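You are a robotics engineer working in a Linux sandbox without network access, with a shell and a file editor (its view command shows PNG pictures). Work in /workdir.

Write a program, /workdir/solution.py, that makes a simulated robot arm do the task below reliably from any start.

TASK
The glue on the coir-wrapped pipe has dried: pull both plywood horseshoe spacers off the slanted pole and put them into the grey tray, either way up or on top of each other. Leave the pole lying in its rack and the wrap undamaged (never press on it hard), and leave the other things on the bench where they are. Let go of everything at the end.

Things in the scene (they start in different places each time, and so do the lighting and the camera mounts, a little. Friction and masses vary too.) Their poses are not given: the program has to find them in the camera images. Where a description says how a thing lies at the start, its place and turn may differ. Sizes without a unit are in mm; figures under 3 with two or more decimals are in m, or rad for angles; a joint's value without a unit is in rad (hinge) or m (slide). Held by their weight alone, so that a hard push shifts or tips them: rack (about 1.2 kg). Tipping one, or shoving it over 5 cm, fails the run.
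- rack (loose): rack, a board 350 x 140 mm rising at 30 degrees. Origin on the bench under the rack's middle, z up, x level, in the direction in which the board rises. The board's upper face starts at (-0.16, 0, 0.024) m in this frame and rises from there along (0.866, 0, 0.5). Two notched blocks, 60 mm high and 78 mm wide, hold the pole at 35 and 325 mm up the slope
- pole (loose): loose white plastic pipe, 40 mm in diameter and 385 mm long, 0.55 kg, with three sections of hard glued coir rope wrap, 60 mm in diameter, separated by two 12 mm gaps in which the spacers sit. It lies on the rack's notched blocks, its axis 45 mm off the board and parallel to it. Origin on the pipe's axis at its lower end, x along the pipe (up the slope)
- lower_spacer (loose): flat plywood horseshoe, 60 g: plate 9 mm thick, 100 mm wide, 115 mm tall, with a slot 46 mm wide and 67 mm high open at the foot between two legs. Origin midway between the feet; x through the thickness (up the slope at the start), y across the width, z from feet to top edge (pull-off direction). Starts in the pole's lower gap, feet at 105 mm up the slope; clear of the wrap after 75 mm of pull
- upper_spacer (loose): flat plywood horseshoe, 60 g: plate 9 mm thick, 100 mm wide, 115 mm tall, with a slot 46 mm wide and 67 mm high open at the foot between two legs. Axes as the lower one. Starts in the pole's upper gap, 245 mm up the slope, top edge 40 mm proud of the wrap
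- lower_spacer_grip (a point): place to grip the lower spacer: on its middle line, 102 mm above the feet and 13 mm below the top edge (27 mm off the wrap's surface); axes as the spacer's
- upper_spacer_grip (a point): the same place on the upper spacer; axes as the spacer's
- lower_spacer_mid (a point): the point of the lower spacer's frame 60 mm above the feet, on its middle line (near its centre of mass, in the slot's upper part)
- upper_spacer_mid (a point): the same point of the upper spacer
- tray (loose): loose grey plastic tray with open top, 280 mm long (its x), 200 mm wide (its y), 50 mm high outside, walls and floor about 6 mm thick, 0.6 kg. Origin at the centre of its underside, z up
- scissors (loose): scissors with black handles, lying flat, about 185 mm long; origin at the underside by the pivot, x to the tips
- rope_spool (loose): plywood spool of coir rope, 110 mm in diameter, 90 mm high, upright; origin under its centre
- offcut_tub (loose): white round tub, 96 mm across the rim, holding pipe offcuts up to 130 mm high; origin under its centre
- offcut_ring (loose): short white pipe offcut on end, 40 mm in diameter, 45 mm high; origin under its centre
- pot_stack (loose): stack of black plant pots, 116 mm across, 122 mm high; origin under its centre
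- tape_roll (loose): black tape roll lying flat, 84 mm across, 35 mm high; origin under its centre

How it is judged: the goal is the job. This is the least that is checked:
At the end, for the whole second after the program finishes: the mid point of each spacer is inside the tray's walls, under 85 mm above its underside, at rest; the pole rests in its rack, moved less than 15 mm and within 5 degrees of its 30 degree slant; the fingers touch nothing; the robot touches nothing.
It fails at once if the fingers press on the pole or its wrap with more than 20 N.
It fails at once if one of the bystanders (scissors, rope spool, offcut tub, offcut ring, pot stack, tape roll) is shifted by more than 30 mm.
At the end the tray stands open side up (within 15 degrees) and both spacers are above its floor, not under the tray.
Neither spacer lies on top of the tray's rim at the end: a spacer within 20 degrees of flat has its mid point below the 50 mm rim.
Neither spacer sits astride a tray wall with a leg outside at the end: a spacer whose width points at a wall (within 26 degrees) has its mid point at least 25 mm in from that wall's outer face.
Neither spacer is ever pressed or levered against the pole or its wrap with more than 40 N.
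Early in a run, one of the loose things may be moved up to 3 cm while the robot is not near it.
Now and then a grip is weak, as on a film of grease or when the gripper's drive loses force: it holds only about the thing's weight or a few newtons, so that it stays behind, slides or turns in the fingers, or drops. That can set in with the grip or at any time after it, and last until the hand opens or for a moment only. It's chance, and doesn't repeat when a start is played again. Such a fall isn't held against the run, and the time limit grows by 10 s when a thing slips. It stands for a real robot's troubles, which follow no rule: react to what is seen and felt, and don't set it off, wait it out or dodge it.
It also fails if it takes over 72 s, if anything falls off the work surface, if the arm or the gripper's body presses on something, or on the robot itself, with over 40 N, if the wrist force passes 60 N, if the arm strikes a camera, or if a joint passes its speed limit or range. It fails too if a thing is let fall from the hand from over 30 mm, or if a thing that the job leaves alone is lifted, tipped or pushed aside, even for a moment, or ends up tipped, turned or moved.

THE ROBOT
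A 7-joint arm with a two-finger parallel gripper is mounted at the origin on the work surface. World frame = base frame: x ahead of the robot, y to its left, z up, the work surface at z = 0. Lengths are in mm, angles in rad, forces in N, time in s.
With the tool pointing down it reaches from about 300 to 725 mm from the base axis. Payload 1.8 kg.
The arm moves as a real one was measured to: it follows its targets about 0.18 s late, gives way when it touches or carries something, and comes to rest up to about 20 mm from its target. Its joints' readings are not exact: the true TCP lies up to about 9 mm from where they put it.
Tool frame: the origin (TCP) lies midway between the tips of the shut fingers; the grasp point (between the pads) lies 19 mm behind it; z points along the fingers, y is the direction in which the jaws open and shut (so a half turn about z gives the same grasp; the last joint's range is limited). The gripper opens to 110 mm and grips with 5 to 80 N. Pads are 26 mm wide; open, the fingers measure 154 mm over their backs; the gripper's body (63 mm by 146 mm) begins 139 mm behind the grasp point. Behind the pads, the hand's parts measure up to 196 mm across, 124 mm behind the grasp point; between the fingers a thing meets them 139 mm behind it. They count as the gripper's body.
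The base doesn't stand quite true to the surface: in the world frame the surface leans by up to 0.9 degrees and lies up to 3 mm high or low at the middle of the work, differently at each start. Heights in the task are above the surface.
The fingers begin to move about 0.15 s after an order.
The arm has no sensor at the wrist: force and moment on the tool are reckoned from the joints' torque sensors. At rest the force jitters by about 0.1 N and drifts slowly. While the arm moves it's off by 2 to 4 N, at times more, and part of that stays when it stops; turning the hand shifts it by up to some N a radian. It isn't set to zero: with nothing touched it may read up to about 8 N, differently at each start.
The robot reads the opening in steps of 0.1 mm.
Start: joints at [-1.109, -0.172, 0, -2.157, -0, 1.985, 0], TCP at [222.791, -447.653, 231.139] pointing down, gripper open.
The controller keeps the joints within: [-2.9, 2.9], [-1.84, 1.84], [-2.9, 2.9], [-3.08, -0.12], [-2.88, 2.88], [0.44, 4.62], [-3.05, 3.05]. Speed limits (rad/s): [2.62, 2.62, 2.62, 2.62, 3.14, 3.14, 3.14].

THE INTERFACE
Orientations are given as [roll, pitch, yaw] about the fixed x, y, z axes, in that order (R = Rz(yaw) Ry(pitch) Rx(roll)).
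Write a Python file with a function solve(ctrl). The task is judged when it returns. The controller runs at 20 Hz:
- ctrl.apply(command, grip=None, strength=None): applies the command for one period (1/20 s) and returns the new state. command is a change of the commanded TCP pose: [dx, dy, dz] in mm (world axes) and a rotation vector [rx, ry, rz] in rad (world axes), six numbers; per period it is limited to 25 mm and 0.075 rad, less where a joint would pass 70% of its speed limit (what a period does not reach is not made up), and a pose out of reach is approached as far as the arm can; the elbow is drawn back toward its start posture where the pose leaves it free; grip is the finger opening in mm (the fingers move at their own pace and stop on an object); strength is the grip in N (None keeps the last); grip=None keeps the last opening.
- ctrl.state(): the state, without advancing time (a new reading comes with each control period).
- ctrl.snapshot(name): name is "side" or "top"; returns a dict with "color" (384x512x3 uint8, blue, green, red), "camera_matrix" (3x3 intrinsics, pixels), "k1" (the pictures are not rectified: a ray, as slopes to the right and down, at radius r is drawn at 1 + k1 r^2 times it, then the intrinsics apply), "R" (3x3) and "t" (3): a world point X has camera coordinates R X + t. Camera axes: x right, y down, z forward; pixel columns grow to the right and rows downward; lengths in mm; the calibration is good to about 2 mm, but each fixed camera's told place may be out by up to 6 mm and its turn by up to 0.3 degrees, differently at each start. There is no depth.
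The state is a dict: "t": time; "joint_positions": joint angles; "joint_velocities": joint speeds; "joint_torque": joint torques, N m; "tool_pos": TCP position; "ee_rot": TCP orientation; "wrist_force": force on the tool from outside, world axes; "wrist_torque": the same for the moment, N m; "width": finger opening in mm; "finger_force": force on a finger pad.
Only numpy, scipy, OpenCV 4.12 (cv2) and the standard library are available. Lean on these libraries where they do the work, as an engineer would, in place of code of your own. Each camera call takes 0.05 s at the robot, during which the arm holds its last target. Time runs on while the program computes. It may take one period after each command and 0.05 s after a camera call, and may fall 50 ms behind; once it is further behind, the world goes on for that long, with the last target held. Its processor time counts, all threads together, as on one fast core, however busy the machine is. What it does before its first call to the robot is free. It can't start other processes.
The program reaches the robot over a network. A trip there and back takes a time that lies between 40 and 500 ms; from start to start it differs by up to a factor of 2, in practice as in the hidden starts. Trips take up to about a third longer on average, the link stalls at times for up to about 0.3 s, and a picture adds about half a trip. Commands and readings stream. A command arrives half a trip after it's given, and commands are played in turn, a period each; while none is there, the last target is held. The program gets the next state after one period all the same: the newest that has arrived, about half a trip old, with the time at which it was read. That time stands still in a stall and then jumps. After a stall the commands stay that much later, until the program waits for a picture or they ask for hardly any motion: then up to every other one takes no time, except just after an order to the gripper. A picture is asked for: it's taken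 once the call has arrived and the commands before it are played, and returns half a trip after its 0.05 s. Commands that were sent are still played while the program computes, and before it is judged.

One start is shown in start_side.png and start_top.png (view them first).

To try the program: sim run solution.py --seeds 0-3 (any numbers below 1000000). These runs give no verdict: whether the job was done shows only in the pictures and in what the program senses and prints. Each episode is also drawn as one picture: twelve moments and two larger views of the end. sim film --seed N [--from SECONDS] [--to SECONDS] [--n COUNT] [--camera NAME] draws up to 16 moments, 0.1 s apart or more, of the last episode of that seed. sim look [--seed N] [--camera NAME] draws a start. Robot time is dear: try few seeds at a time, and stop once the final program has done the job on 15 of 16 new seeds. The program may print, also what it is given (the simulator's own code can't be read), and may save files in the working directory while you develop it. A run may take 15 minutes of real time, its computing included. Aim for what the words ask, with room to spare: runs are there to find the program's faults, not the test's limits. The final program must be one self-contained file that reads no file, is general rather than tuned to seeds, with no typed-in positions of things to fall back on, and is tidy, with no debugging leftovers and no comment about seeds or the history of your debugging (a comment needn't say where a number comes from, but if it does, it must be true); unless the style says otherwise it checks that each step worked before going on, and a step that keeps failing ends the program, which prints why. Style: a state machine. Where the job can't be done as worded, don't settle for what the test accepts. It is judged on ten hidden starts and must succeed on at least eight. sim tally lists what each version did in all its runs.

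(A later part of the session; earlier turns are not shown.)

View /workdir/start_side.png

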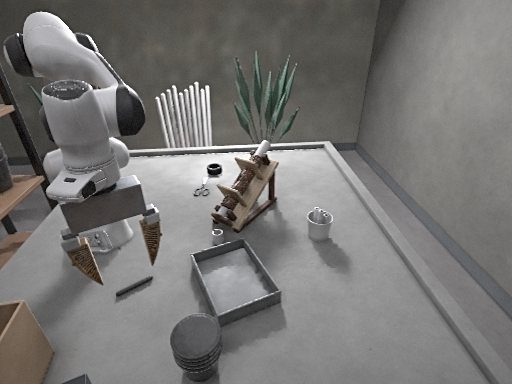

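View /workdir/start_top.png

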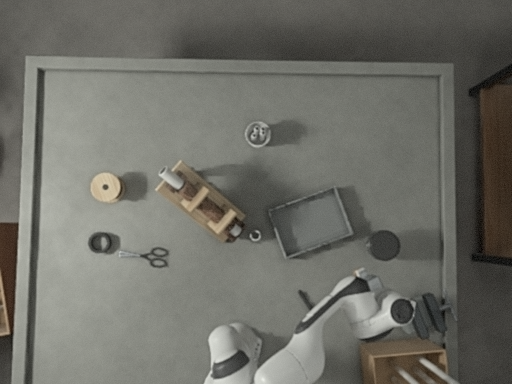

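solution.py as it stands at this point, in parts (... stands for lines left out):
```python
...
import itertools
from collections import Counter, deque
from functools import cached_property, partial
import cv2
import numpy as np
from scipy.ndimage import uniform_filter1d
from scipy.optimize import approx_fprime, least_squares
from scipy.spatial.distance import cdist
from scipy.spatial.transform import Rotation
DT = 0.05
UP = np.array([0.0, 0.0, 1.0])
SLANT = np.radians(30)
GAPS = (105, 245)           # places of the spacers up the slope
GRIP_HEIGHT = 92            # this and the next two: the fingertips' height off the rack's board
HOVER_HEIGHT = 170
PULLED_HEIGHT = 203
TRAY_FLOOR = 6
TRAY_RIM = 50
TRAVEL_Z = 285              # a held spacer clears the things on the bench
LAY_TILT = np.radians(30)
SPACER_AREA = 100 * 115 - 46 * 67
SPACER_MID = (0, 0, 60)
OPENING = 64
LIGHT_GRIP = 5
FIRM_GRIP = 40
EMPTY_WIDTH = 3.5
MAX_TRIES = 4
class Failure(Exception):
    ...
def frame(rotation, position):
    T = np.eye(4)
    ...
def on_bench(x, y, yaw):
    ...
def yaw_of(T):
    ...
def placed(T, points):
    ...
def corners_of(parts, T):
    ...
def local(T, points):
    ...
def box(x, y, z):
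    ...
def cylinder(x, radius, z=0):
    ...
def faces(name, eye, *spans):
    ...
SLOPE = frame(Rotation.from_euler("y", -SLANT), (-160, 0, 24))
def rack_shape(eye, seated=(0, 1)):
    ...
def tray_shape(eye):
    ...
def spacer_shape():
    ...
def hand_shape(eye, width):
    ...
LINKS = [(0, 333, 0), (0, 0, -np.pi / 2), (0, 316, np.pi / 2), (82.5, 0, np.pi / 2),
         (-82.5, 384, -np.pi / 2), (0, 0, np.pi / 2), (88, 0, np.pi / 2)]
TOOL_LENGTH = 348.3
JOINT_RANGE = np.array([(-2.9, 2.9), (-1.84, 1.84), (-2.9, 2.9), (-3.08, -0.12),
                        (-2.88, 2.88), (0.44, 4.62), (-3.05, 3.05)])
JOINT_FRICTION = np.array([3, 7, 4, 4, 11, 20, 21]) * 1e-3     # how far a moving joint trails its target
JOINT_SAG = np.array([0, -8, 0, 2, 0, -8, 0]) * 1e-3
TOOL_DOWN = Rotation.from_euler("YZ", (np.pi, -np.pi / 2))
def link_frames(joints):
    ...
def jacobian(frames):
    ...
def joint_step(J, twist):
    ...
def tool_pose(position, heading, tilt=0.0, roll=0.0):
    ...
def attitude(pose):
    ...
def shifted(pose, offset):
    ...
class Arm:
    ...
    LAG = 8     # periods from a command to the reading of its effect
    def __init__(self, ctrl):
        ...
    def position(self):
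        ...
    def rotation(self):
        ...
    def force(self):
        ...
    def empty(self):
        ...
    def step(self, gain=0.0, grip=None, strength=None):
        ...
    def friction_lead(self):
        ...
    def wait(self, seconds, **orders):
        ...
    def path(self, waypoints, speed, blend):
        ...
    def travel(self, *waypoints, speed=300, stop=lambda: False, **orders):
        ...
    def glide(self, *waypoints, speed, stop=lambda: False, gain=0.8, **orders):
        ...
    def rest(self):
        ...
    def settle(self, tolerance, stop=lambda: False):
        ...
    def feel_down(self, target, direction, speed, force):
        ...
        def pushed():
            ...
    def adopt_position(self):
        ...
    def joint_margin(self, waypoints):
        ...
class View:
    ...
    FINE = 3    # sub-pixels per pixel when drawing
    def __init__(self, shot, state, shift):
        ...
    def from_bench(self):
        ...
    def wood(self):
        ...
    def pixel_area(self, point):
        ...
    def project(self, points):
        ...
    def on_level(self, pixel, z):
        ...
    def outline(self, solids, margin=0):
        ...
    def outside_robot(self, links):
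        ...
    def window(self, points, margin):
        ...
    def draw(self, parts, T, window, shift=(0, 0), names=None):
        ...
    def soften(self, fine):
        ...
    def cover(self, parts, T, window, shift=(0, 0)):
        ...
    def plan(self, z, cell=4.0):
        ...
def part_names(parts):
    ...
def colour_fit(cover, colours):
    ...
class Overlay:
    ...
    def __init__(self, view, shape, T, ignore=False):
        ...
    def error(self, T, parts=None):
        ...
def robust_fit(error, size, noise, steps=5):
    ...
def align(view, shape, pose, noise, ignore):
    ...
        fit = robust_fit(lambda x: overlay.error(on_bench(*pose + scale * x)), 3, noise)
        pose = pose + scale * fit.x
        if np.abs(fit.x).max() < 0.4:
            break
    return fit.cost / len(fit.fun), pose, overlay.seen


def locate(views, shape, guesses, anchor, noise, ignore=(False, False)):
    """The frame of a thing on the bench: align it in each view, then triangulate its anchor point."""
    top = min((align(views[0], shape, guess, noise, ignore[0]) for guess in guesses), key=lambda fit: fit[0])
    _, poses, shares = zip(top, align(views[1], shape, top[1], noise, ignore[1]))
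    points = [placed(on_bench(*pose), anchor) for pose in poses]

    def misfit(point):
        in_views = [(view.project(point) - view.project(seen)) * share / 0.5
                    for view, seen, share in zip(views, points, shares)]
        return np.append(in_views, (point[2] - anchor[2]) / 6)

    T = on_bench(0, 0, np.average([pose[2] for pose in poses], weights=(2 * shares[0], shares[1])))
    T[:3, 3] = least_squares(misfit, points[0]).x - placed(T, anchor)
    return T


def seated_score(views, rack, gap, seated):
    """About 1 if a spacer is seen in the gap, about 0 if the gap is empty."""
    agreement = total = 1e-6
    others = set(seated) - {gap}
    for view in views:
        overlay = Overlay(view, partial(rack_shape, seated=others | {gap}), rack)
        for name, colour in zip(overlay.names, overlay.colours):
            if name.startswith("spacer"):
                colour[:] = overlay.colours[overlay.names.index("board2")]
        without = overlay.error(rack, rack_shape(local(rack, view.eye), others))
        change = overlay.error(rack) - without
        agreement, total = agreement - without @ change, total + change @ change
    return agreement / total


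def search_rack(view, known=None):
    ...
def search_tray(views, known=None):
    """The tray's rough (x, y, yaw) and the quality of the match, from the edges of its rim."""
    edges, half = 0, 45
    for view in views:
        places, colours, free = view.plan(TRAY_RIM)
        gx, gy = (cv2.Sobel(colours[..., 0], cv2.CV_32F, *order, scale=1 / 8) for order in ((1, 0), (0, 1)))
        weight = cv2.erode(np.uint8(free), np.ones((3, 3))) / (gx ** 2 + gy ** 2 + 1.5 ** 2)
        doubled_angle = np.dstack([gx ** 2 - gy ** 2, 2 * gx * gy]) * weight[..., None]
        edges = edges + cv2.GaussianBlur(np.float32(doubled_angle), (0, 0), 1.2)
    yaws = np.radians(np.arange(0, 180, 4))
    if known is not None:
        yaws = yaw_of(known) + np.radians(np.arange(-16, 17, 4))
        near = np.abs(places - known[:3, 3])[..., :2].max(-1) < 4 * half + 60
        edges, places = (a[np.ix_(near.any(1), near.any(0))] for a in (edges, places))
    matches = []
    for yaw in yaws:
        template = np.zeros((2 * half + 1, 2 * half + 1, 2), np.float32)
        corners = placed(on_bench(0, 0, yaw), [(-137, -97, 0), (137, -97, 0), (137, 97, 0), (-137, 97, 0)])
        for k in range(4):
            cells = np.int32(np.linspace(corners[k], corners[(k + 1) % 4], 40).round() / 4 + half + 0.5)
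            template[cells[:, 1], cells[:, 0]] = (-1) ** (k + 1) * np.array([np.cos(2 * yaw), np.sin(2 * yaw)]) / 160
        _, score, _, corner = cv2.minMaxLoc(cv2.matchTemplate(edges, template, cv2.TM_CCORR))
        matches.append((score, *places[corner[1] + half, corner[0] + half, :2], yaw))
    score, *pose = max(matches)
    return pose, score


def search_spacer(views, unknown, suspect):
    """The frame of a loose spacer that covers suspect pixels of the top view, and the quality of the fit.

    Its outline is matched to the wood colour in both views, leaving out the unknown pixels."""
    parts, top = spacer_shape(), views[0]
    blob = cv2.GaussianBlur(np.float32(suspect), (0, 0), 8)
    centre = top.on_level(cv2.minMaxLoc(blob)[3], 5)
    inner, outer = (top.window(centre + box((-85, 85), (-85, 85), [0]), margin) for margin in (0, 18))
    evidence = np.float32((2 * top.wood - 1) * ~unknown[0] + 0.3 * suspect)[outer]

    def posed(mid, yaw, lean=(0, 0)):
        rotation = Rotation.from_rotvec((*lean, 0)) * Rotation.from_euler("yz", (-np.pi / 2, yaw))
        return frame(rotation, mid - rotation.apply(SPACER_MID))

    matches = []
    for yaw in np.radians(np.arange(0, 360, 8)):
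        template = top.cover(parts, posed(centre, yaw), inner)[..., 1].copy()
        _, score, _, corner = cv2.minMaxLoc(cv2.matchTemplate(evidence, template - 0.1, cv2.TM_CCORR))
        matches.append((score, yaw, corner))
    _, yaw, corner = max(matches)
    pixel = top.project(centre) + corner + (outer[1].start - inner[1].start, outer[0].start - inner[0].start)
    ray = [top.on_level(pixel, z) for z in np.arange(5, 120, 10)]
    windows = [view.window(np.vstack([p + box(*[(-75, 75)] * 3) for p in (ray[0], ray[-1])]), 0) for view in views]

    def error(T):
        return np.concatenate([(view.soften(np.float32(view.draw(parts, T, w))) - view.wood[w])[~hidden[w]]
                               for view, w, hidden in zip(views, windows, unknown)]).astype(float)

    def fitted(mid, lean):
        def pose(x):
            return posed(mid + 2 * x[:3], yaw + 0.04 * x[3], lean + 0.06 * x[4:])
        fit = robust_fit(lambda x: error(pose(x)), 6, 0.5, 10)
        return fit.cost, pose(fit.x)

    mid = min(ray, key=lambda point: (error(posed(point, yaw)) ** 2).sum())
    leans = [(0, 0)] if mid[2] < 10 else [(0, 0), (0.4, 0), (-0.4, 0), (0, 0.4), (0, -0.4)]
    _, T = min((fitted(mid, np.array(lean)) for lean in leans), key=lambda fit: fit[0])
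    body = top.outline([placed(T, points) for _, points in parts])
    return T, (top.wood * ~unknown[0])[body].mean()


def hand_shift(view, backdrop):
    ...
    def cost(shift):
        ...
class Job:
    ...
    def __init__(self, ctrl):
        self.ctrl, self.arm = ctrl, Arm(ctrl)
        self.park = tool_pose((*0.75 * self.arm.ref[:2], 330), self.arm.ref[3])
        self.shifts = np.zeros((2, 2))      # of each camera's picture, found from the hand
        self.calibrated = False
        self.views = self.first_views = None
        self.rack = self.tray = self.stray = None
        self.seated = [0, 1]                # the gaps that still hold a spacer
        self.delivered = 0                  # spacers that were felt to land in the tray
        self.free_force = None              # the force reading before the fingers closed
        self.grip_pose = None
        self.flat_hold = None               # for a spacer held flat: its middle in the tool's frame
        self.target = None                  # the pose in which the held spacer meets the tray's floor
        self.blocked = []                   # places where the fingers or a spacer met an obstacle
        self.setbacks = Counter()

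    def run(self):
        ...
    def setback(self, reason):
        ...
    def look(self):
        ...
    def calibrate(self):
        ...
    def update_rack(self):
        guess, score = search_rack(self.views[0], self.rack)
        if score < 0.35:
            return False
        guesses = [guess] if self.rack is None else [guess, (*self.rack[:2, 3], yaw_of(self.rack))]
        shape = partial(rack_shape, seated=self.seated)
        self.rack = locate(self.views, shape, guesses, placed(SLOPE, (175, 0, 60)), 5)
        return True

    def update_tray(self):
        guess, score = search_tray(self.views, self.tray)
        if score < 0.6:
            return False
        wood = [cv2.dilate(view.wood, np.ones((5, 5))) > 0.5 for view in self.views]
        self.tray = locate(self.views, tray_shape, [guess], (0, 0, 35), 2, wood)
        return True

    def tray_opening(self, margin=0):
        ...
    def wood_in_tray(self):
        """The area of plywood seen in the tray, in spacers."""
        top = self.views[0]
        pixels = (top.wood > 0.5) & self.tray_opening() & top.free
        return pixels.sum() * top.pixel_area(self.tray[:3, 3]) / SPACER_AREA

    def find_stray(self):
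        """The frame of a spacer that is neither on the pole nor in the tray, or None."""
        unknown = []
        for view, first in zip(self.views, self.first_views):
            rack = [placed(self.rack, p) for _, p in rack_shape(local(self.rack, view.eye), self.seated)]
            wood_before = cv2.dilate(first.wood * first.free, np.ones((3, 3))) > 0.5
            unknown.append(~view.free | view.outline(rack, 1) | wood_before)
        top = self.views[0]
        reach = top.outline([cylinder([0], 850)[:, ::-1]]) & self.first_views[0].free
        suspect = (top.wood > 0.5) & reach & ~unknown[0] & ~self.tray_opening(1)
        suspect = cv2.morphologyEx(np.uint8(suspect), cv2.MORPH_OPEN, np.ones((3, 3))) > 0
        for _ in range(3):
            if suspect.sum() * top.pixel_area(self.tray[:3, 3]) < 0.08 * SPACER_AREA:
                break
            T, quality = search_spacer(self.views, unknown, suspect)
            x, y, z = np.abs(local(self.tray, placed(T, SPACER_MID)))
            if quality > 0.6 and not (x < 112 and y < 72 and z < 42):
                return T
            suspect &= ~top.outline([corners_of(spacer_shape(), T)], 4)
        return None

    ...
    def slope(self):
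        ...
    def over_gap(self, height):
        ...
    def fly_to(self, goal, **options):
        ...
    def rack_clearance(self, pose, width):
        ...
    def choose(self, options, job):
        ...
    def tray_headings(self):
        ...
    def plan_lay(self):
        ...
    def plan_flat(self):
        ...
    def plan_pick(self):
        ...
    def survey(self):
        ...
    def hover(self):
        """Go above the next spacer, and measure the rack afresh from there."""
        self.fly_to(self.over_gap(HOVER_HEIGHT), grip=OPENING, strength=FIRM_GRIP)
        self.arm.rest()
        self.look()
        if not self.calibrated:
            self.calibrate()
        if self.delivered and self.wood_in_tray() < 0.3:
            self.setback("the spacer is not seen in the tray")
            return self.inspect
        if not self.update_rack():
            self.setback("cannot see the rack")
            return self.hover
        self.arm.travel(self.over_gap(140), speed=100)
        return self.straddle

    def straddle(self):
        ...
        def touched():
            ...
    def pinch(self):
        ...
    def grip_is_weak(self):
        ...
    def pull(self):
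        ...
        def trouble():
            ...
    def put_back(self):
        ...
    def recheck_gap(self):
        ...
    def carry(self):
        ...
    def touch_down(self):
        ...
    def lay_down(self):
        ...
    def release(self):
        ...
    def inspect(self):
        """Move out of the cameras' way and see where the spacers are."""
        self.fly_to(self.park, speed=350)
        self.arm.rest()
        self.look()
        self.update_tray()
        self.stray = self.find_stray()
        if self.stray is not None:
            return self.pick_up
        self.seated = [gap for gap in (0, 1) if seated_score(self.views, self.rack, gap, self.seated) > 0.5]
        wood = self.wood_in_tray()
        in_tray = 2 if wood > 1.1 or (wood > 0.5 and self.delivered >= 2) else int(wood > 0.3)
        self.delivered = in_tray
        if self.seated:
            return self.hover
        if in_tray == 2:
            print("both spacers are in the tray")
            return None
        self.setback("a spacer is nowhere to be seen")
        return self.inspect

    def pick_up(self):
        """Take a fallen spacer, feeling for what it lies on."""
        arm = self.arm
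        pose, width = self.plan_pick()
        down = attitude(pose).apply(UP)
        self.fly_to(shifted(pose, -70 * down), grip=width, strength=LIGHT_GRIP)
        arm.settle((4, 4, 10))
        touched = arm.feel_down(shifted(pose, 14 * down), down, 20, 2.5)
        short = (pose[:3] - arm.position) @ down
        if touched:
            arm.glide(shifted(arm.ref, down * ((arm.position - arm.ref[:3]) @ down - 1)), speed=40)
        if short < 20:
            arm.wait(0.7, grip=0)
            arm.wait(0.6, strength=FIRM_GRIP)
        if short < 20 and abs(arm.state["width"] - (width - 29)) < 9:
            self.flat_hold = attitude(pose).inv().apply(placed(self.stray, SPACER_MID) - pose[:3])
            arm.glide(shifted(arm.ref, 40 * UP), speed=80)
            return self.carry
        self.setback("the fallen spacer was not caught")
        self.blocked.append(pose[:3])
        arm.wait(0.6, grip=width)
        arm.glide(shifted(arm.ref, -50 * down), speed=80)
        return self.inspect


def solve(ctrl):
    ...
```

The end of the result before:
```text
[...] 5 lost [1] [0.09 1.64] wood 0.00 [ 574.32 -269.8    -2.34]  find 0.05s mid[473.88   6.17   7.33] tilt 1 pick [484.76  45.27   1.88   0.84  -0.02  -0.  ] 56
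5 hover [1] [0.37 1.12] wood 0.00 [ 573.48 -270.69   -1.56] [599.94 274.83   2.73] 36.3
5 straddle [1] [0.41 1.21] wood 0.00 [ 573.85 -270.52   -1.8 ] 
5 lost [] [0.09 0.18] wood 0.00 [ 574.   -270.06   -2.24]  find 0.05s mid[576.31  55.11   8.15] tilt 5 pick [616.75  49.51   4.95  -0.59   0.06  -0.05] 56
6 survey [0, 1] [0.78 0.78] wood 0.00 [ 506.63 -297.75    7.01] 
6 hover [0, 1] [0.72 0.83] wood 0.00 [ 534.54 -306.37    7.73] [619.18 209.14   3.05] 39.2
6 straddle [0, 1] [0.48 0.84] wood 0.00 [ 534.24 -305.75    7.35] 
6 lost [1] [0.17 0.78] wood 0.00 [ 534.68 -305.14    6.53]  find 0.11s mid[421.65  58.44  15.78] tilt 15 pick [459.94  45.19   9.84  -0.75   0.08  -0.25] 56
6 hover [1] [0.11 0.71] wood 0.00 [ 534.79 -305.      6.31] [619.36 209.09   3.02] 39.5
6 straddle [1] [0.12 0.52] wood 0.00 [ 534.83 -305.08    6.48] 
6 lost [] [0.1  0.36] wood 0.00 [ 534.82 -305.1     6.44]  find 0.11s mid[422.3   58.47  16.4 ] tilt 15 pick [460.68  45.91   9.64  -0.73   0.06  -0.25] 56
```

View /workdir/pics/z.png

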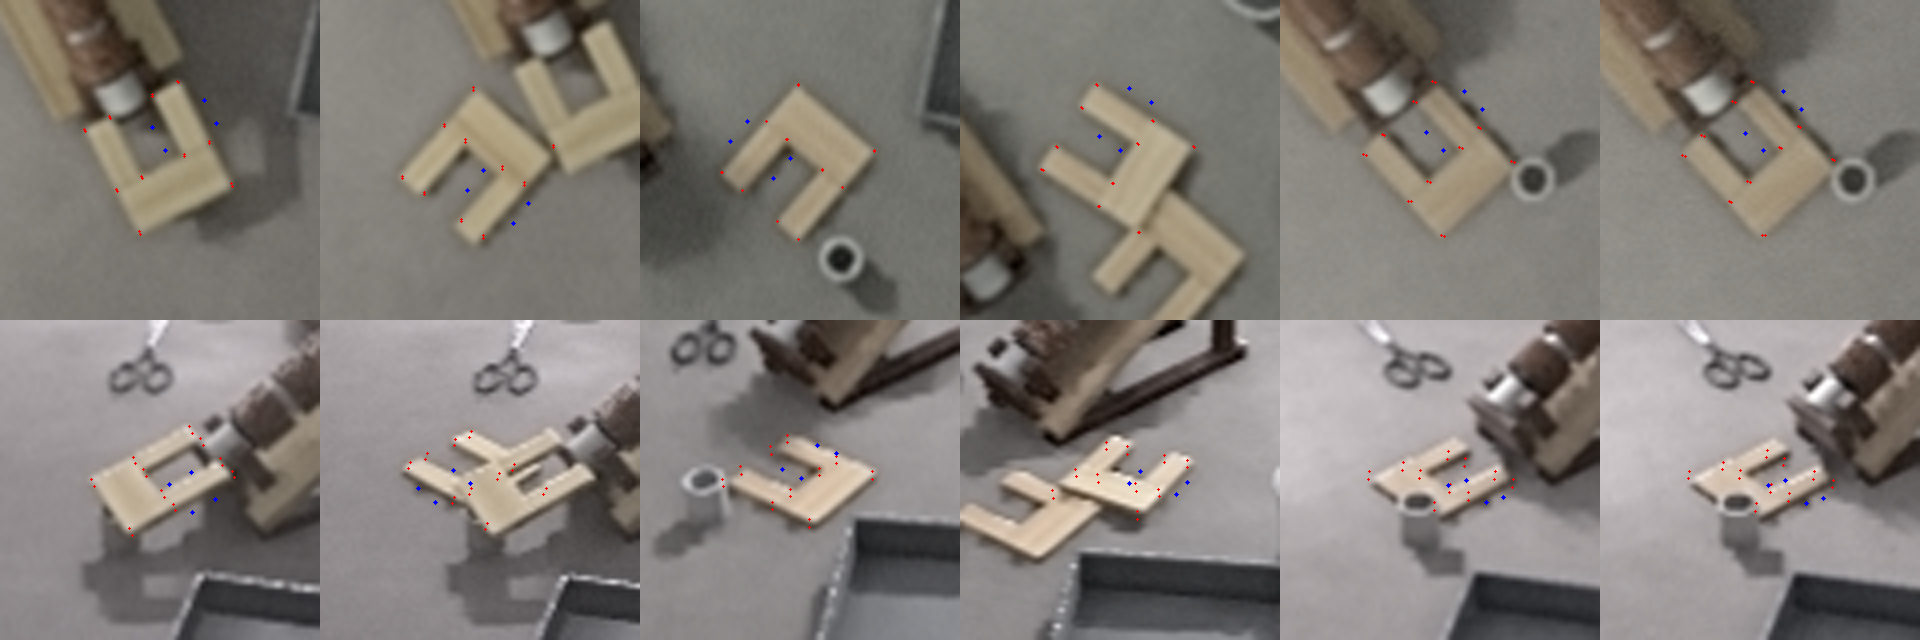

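```bash
cd /workdir; python3 - <<'E'
s=open('solution.py').read()
def rep(a,b):
    global s
    assert s.count(a)==1,(a,s.count(a))
    s=s.replace(a,b)
def between(a,b,new):
    global s
    i=s.index(a);j=s.index(b,i);s=s[:i]+new+s[j:]
rep('''        without = overlay.error(rack, rack_shape(local(rack, view.eye), others))
''','''        bare = rack_shape(local(rack, view.eye), others)
        overlay.used &= view.cover(bare, rack, overlay.window)[..., 0] < 0.05
        without = overlay.error(rack, bare)
''')
between("    def fitted(mid, lean):","    body = top.outline",'''    def fitted(mid, lean=None):
        def pose(x):
            return posed(mid + 2 * x[:3], yaw + 0.04 * x[3], (0, 0) if lean is None else lean + 0.06 * x[4:])
        fit = robust_fit(lambda x: error(pose(x)), 4 if lean is None else 6, 0.5, 10)
        return fit.cost, pose(fit.x)

    mid = min(ray, key=lambda point: (error(posed(point, yaw)) ** 2).sum())
    flat_cost, T = fitted(mid)
    leans = np.array([(0, 0), (0.4, 0), (-0.4, 0), (0, 0.4), (0, -0.4)])
    cost, leaning = min((fitted(mid, lean) for lean in leans), key=lambda fit: fit[0])
    print("DBG", flat_cost, cost, placed(T, SPACER_MID), placed(leaning, SPACER_MID))
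    if placed(leaning, SPACER_MID)[2] > 22 or cost < flat_cost - 20:
        T = leaning
''')
rep('''        self.tray = locate(self.views, tray_shape, [guess], (0, 0, 35), 2, wood)''','''        self.tray = locate(self.views, tray_shape, guess, self.tray, (0, 0, 35), 2, wood)''')
rep('''        guesses = [guess] if self.rack is None else [guess, (*self.rack[:2, 3], yaw_of(self.rack))]
''','')
rep("shape, guesses, placed(SLOPE","shape, guess, self.rack, placed(SLOPE")
rep("def locate(views, shape, guesses, anchor","def locate(views, shape, guess, known, anchor")
rep('''    top = min((align(views[0], shape, guess, noise, ignore[0]) for guess in guesses), key=lambda fit: fit[0])''','''    starts = [guess] if known is None else [guess, (*known[:2, 3], yaw_of(known))]
    top = min((align(views[0], shape, start, noise, ignore[0]) for start in starts), key=lambda fit: fit[0])''')
rep('''            cells = np.int32(np.linspace(corners[k], corners[(k + 1) % 4], 40).round() / 4 + half + 0.5)''','''            cells = np.int32(np.round(np.linspace(corners[k], corners[(k + 1) % 4], 40) / 4 + half))''')
rep("pixels = (top.wood > 0.5) & self.tray_opening()","pixels = (top.wood > 0.3) & self.tray_opening()")
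rep("quality > 0.6","quality > 0.5")
rep("        self.delivered = 0                  # spacers that were felt to land in the tray\n","        self.delivered = 0                  # spacers that were felt or seen to land in the tray\n        self.wood_seen = 0.0                # in the tray, when last looked at\n")
rep('''        if self.delivered and self.wood_in_tray() < 0.3:
''','''        self.wood_seen = self.wood_in_tray()
        if self.delivered and self.wood_seen < 0.3:
''')
between("        self.stray = self.find_stray()","    def pick_up",'''        wood_before, self.wood_seen = self.wood_seen, self.wood_in_tray()
        if self.wood_seen < 0.3:
            self.delivered = 0
        self.stray = self.find_stray()
        if self.stray is not None:
            self.delivered = max(0, min(self.delivered, 1 - len(self.seated)))
            return self.pick_up
        if self.missing() and self.wood_seen > wood_before + 0.15:
            self.delivered += 1
        for gap in {0, 1} - set(self.seated):
            if self.missing() and seated_score(self.views, self.rack, gap, self.seated) > 0.5:
                self.seated = sorted([gap, *self.seated])
        if self.seated:
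            return self.hover
        if self.missing():
            self.setback("a spacer is nowhere to be seen")
            return self.inspect
        print("both spacers are in the tray")
        return None

    def missing(self):
        return len(self.seated) + self.delivered < 2

''')
open('solution.py','w').write(s)
E
OMP_NUM_THREADS=1 python3 dev/off.py 2 3 9 4 5 6
```

```text
2 survey [0, 1] [1.41 1.38] wood 0.00 [ 491.67 -361.53    3.28] 
2 hover [0, 1] [0.9  1.35] wood 0.00 [ 502.85 -359.      4.98] [667.43  90.38   0.34] 29.3
2 straddle [0, 1] [0.77 1.39] wood 0.00 [ 503.84 -357.88    4.17] 
2 hover [1] [0.41 0.7 ] wood 1.22 [ 504.33 -357.54    1.77] [667.12  91.09  -0.33] 28.9
2 straddle [1] [0.39 0.57] wood 1.20 [ 504.08 -357.59    2.33] 
2 inspect [] [0.11 0.24] wood 1.74 [ 504.46 -357.15    0.99]  find 0.01s
3 survey [0, 1] [1.47 1.33] wood 0.00 [ 422.43 -368.13    2.35] 
3 hover [0, 1] [1.02 1.38] wood 0.00 [ 445.25 -370.83    0.03] [584.58  89.05  -5.41] 46.6
3 straddle [0, 1] [0.64 1.33] wood 0.00 [ 445.41 -370.95   -0.09] 
3 hover [1] [0.24 0.74] wood 0.93 [ 443.98 -370.74   -0.5 ] [584.14  88.26  -6.17] 46.2
3 straddle [1] [0.29 0.52] wood 0.90 [ 442.23 -370.57   -0.11] 
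3 inspect [] [0.03 0.15] wood 1.41 [ 444.35 -372.4    -0.8 ]  find 0.01s
9 survey [0, 1] [1.07 1.57] wood 0.00 [ 373.2  -353.43    6.59] 
9 hover [0, 1] [0.85 1.75] wood 0.00 [ 389.05 -351.8     2.79] [569.11 175.51  -4.36] 52.6
9 straddle [0, 1] [0.84 1.8 ] wood 0.00 [ 389.24 -350.96    2.13] 
9 hover [1] [0.12 1.06] wood 1.25 [ 389.43 -350.41    1.17] [567.98 171.84  -3.87] 52.4
9 straddle [1] [0.08 0.76] wood 1.25 [ 389.27 -350.33    1.15] 
9 inspect [] [0.01 0.08] wood 1.58 [ 389.77 -350.4     0.58]  find 0.01s
4 survey [0, 1] [1.66 1.44] wood 0.00 [ 539.54 -260.73    4.25] 
4 hover [0, 1] [1.42 1.47] wood 0.00 [ 567.26 -273.92    5.44] [613.44 102.67   0.73] 28.4
4 straddle [0, 1] [0.5  1.48] wood 0.00 [ 567.99 -274.74    6.26] 
DBG 19.986906705191107 6.121361753270147 [405.84 -14.45  74.39] [405.57 -14.61  73.63]
4 lost [1] [0.15 1.41] wood 0.00 [ 567.53 -274.33    5.28]  find 0.11s mid[405.57 -14.61  73.63] tilt 14 pick [439.1  -38.07  75.04  -1.08   0.04   0.24] 56
4 hover [1] [0.32 0.8 ] wood 0.00 [ 567.34 -274.21    6.27] [611.97 102.54   0.28] 27.8
4 straddle [1] [0.48 0.48] wood 0.00 [ 567.24 -274.42    6.68] 
DBG 81.9454793376596 78.90616072016263 [340.72  91.49  14.47] [343.6   92.22   1.99]
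4 lost [] [0.08 0.16] wood 0.00 [ 567.41 -273.54    4.87]  find 0.12s mid[340.72  91.49  14.47] tilt nan pick [303.52  74.99   9.97   0.88  -0.    -0.  ] 56
5 survey [0, 1] [1.45 1.99] wood 0.00 [ 595.14 -281.68   -0.38] 
5 hover [0, 1] [1.4  2.15] wood 0.00 [ 589.66 -280.61    6.43] [599.8  277.94   1.34] 35.5
5 straddle [0, 1] [1.21 2.26] wood 0.00 [ 573.82 -270.34   -1.8 ] 
DBG 11.917044869148153 11.35679156635392 [473.82   6.05   7.3 ] [473.88   6.17   7.33]
5 lost [1] [-0.02  2.08] wood 0.00 [ 574.48 -269.65   -2.45]  find 0.12s mid[473.82   6.05   7.3 ] tilt 0 pick [485.    45.18   2.8    0.83  -0.     0.  ] 56
5 hover [1] [0.35 1.99] wood 0.00 [ 573.71 -270.46   -1.68] [599.94 274.83   2.73] 36.3
5 straddle [1] [0.49 1.18] wood 0.00 [ 573.8  -270.62   -1.72] 
DBG 110.86801072043286 108.29219395612947 [576.35  55.27   6.17] [576.31  55.11   8.15]
5 lost [] [-0.05  0.17] wood 0.00 [ 573.67 -270.64   -2.01]  find 0.12s mid[576.35  55.27   6.17] tilt 0 pick [616.69  49.88   1.67  -0.59  -0.    -0.  ] 56
6 survey [0, 1] [0.86 0.82] wood 0.00 [ 506.63 -297.75    7.01] 
6 hover [0, 1] [0.59 0.84] wood 0.00 [ 533.94 -303.44    5.31] [619.18 209.14   3.05] 39.2
6 straddle [0, 1] [0.44 0.85] wood 0.00 [ 534.41 -307.3     8.75] 
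DBG 39.17224909613374 26.375994956640564 [421.67  58.79  13.61] [421.65  58.44  15.78]
6 lost [1] [0.42 0.79] wood 0.00 [ 535.   -307.31    8.39]  find 0.11s mid[421.67  58.79  13.61] tilt 0 pick [459.65  44.17   9.11  -0.83  -0.    -0.  ] 56
6 hover [1] [0.55 0.56] wood 0.00 [ 535.   -306.99    8.09] [619.36 209.09   3.02] 39.5
6 straddle [1] [0.54 0.4 ] wood 0.00 [ 535.13 -307.53    8.64] 
DBG 39.8054790229926 26.596174512430476 [421.99  58.92  13.64] [422.3   58.47  16.4 ]
6 lost [] [0.29 0.3 ] wood 0.00 [ 535.08 -307.06    8.13]  find 0.12s mid[421.99  58.92  13.64] tilt 0 pick [460.04  44.5    9.14  -0.82  -0.    -0.  ] 56
/workdir/dev/off.py:20: RuntimeWarning: invalid value encountered in arccos
  x+=f' mid{S.placed(T,S.SPACER_MID)} tilt {np.degrees(np.arccos(abs(T[2,0]))):.0f}';j.stray=T;j.arm.ref=j.park;j.arm.state=pics[i][3]
```

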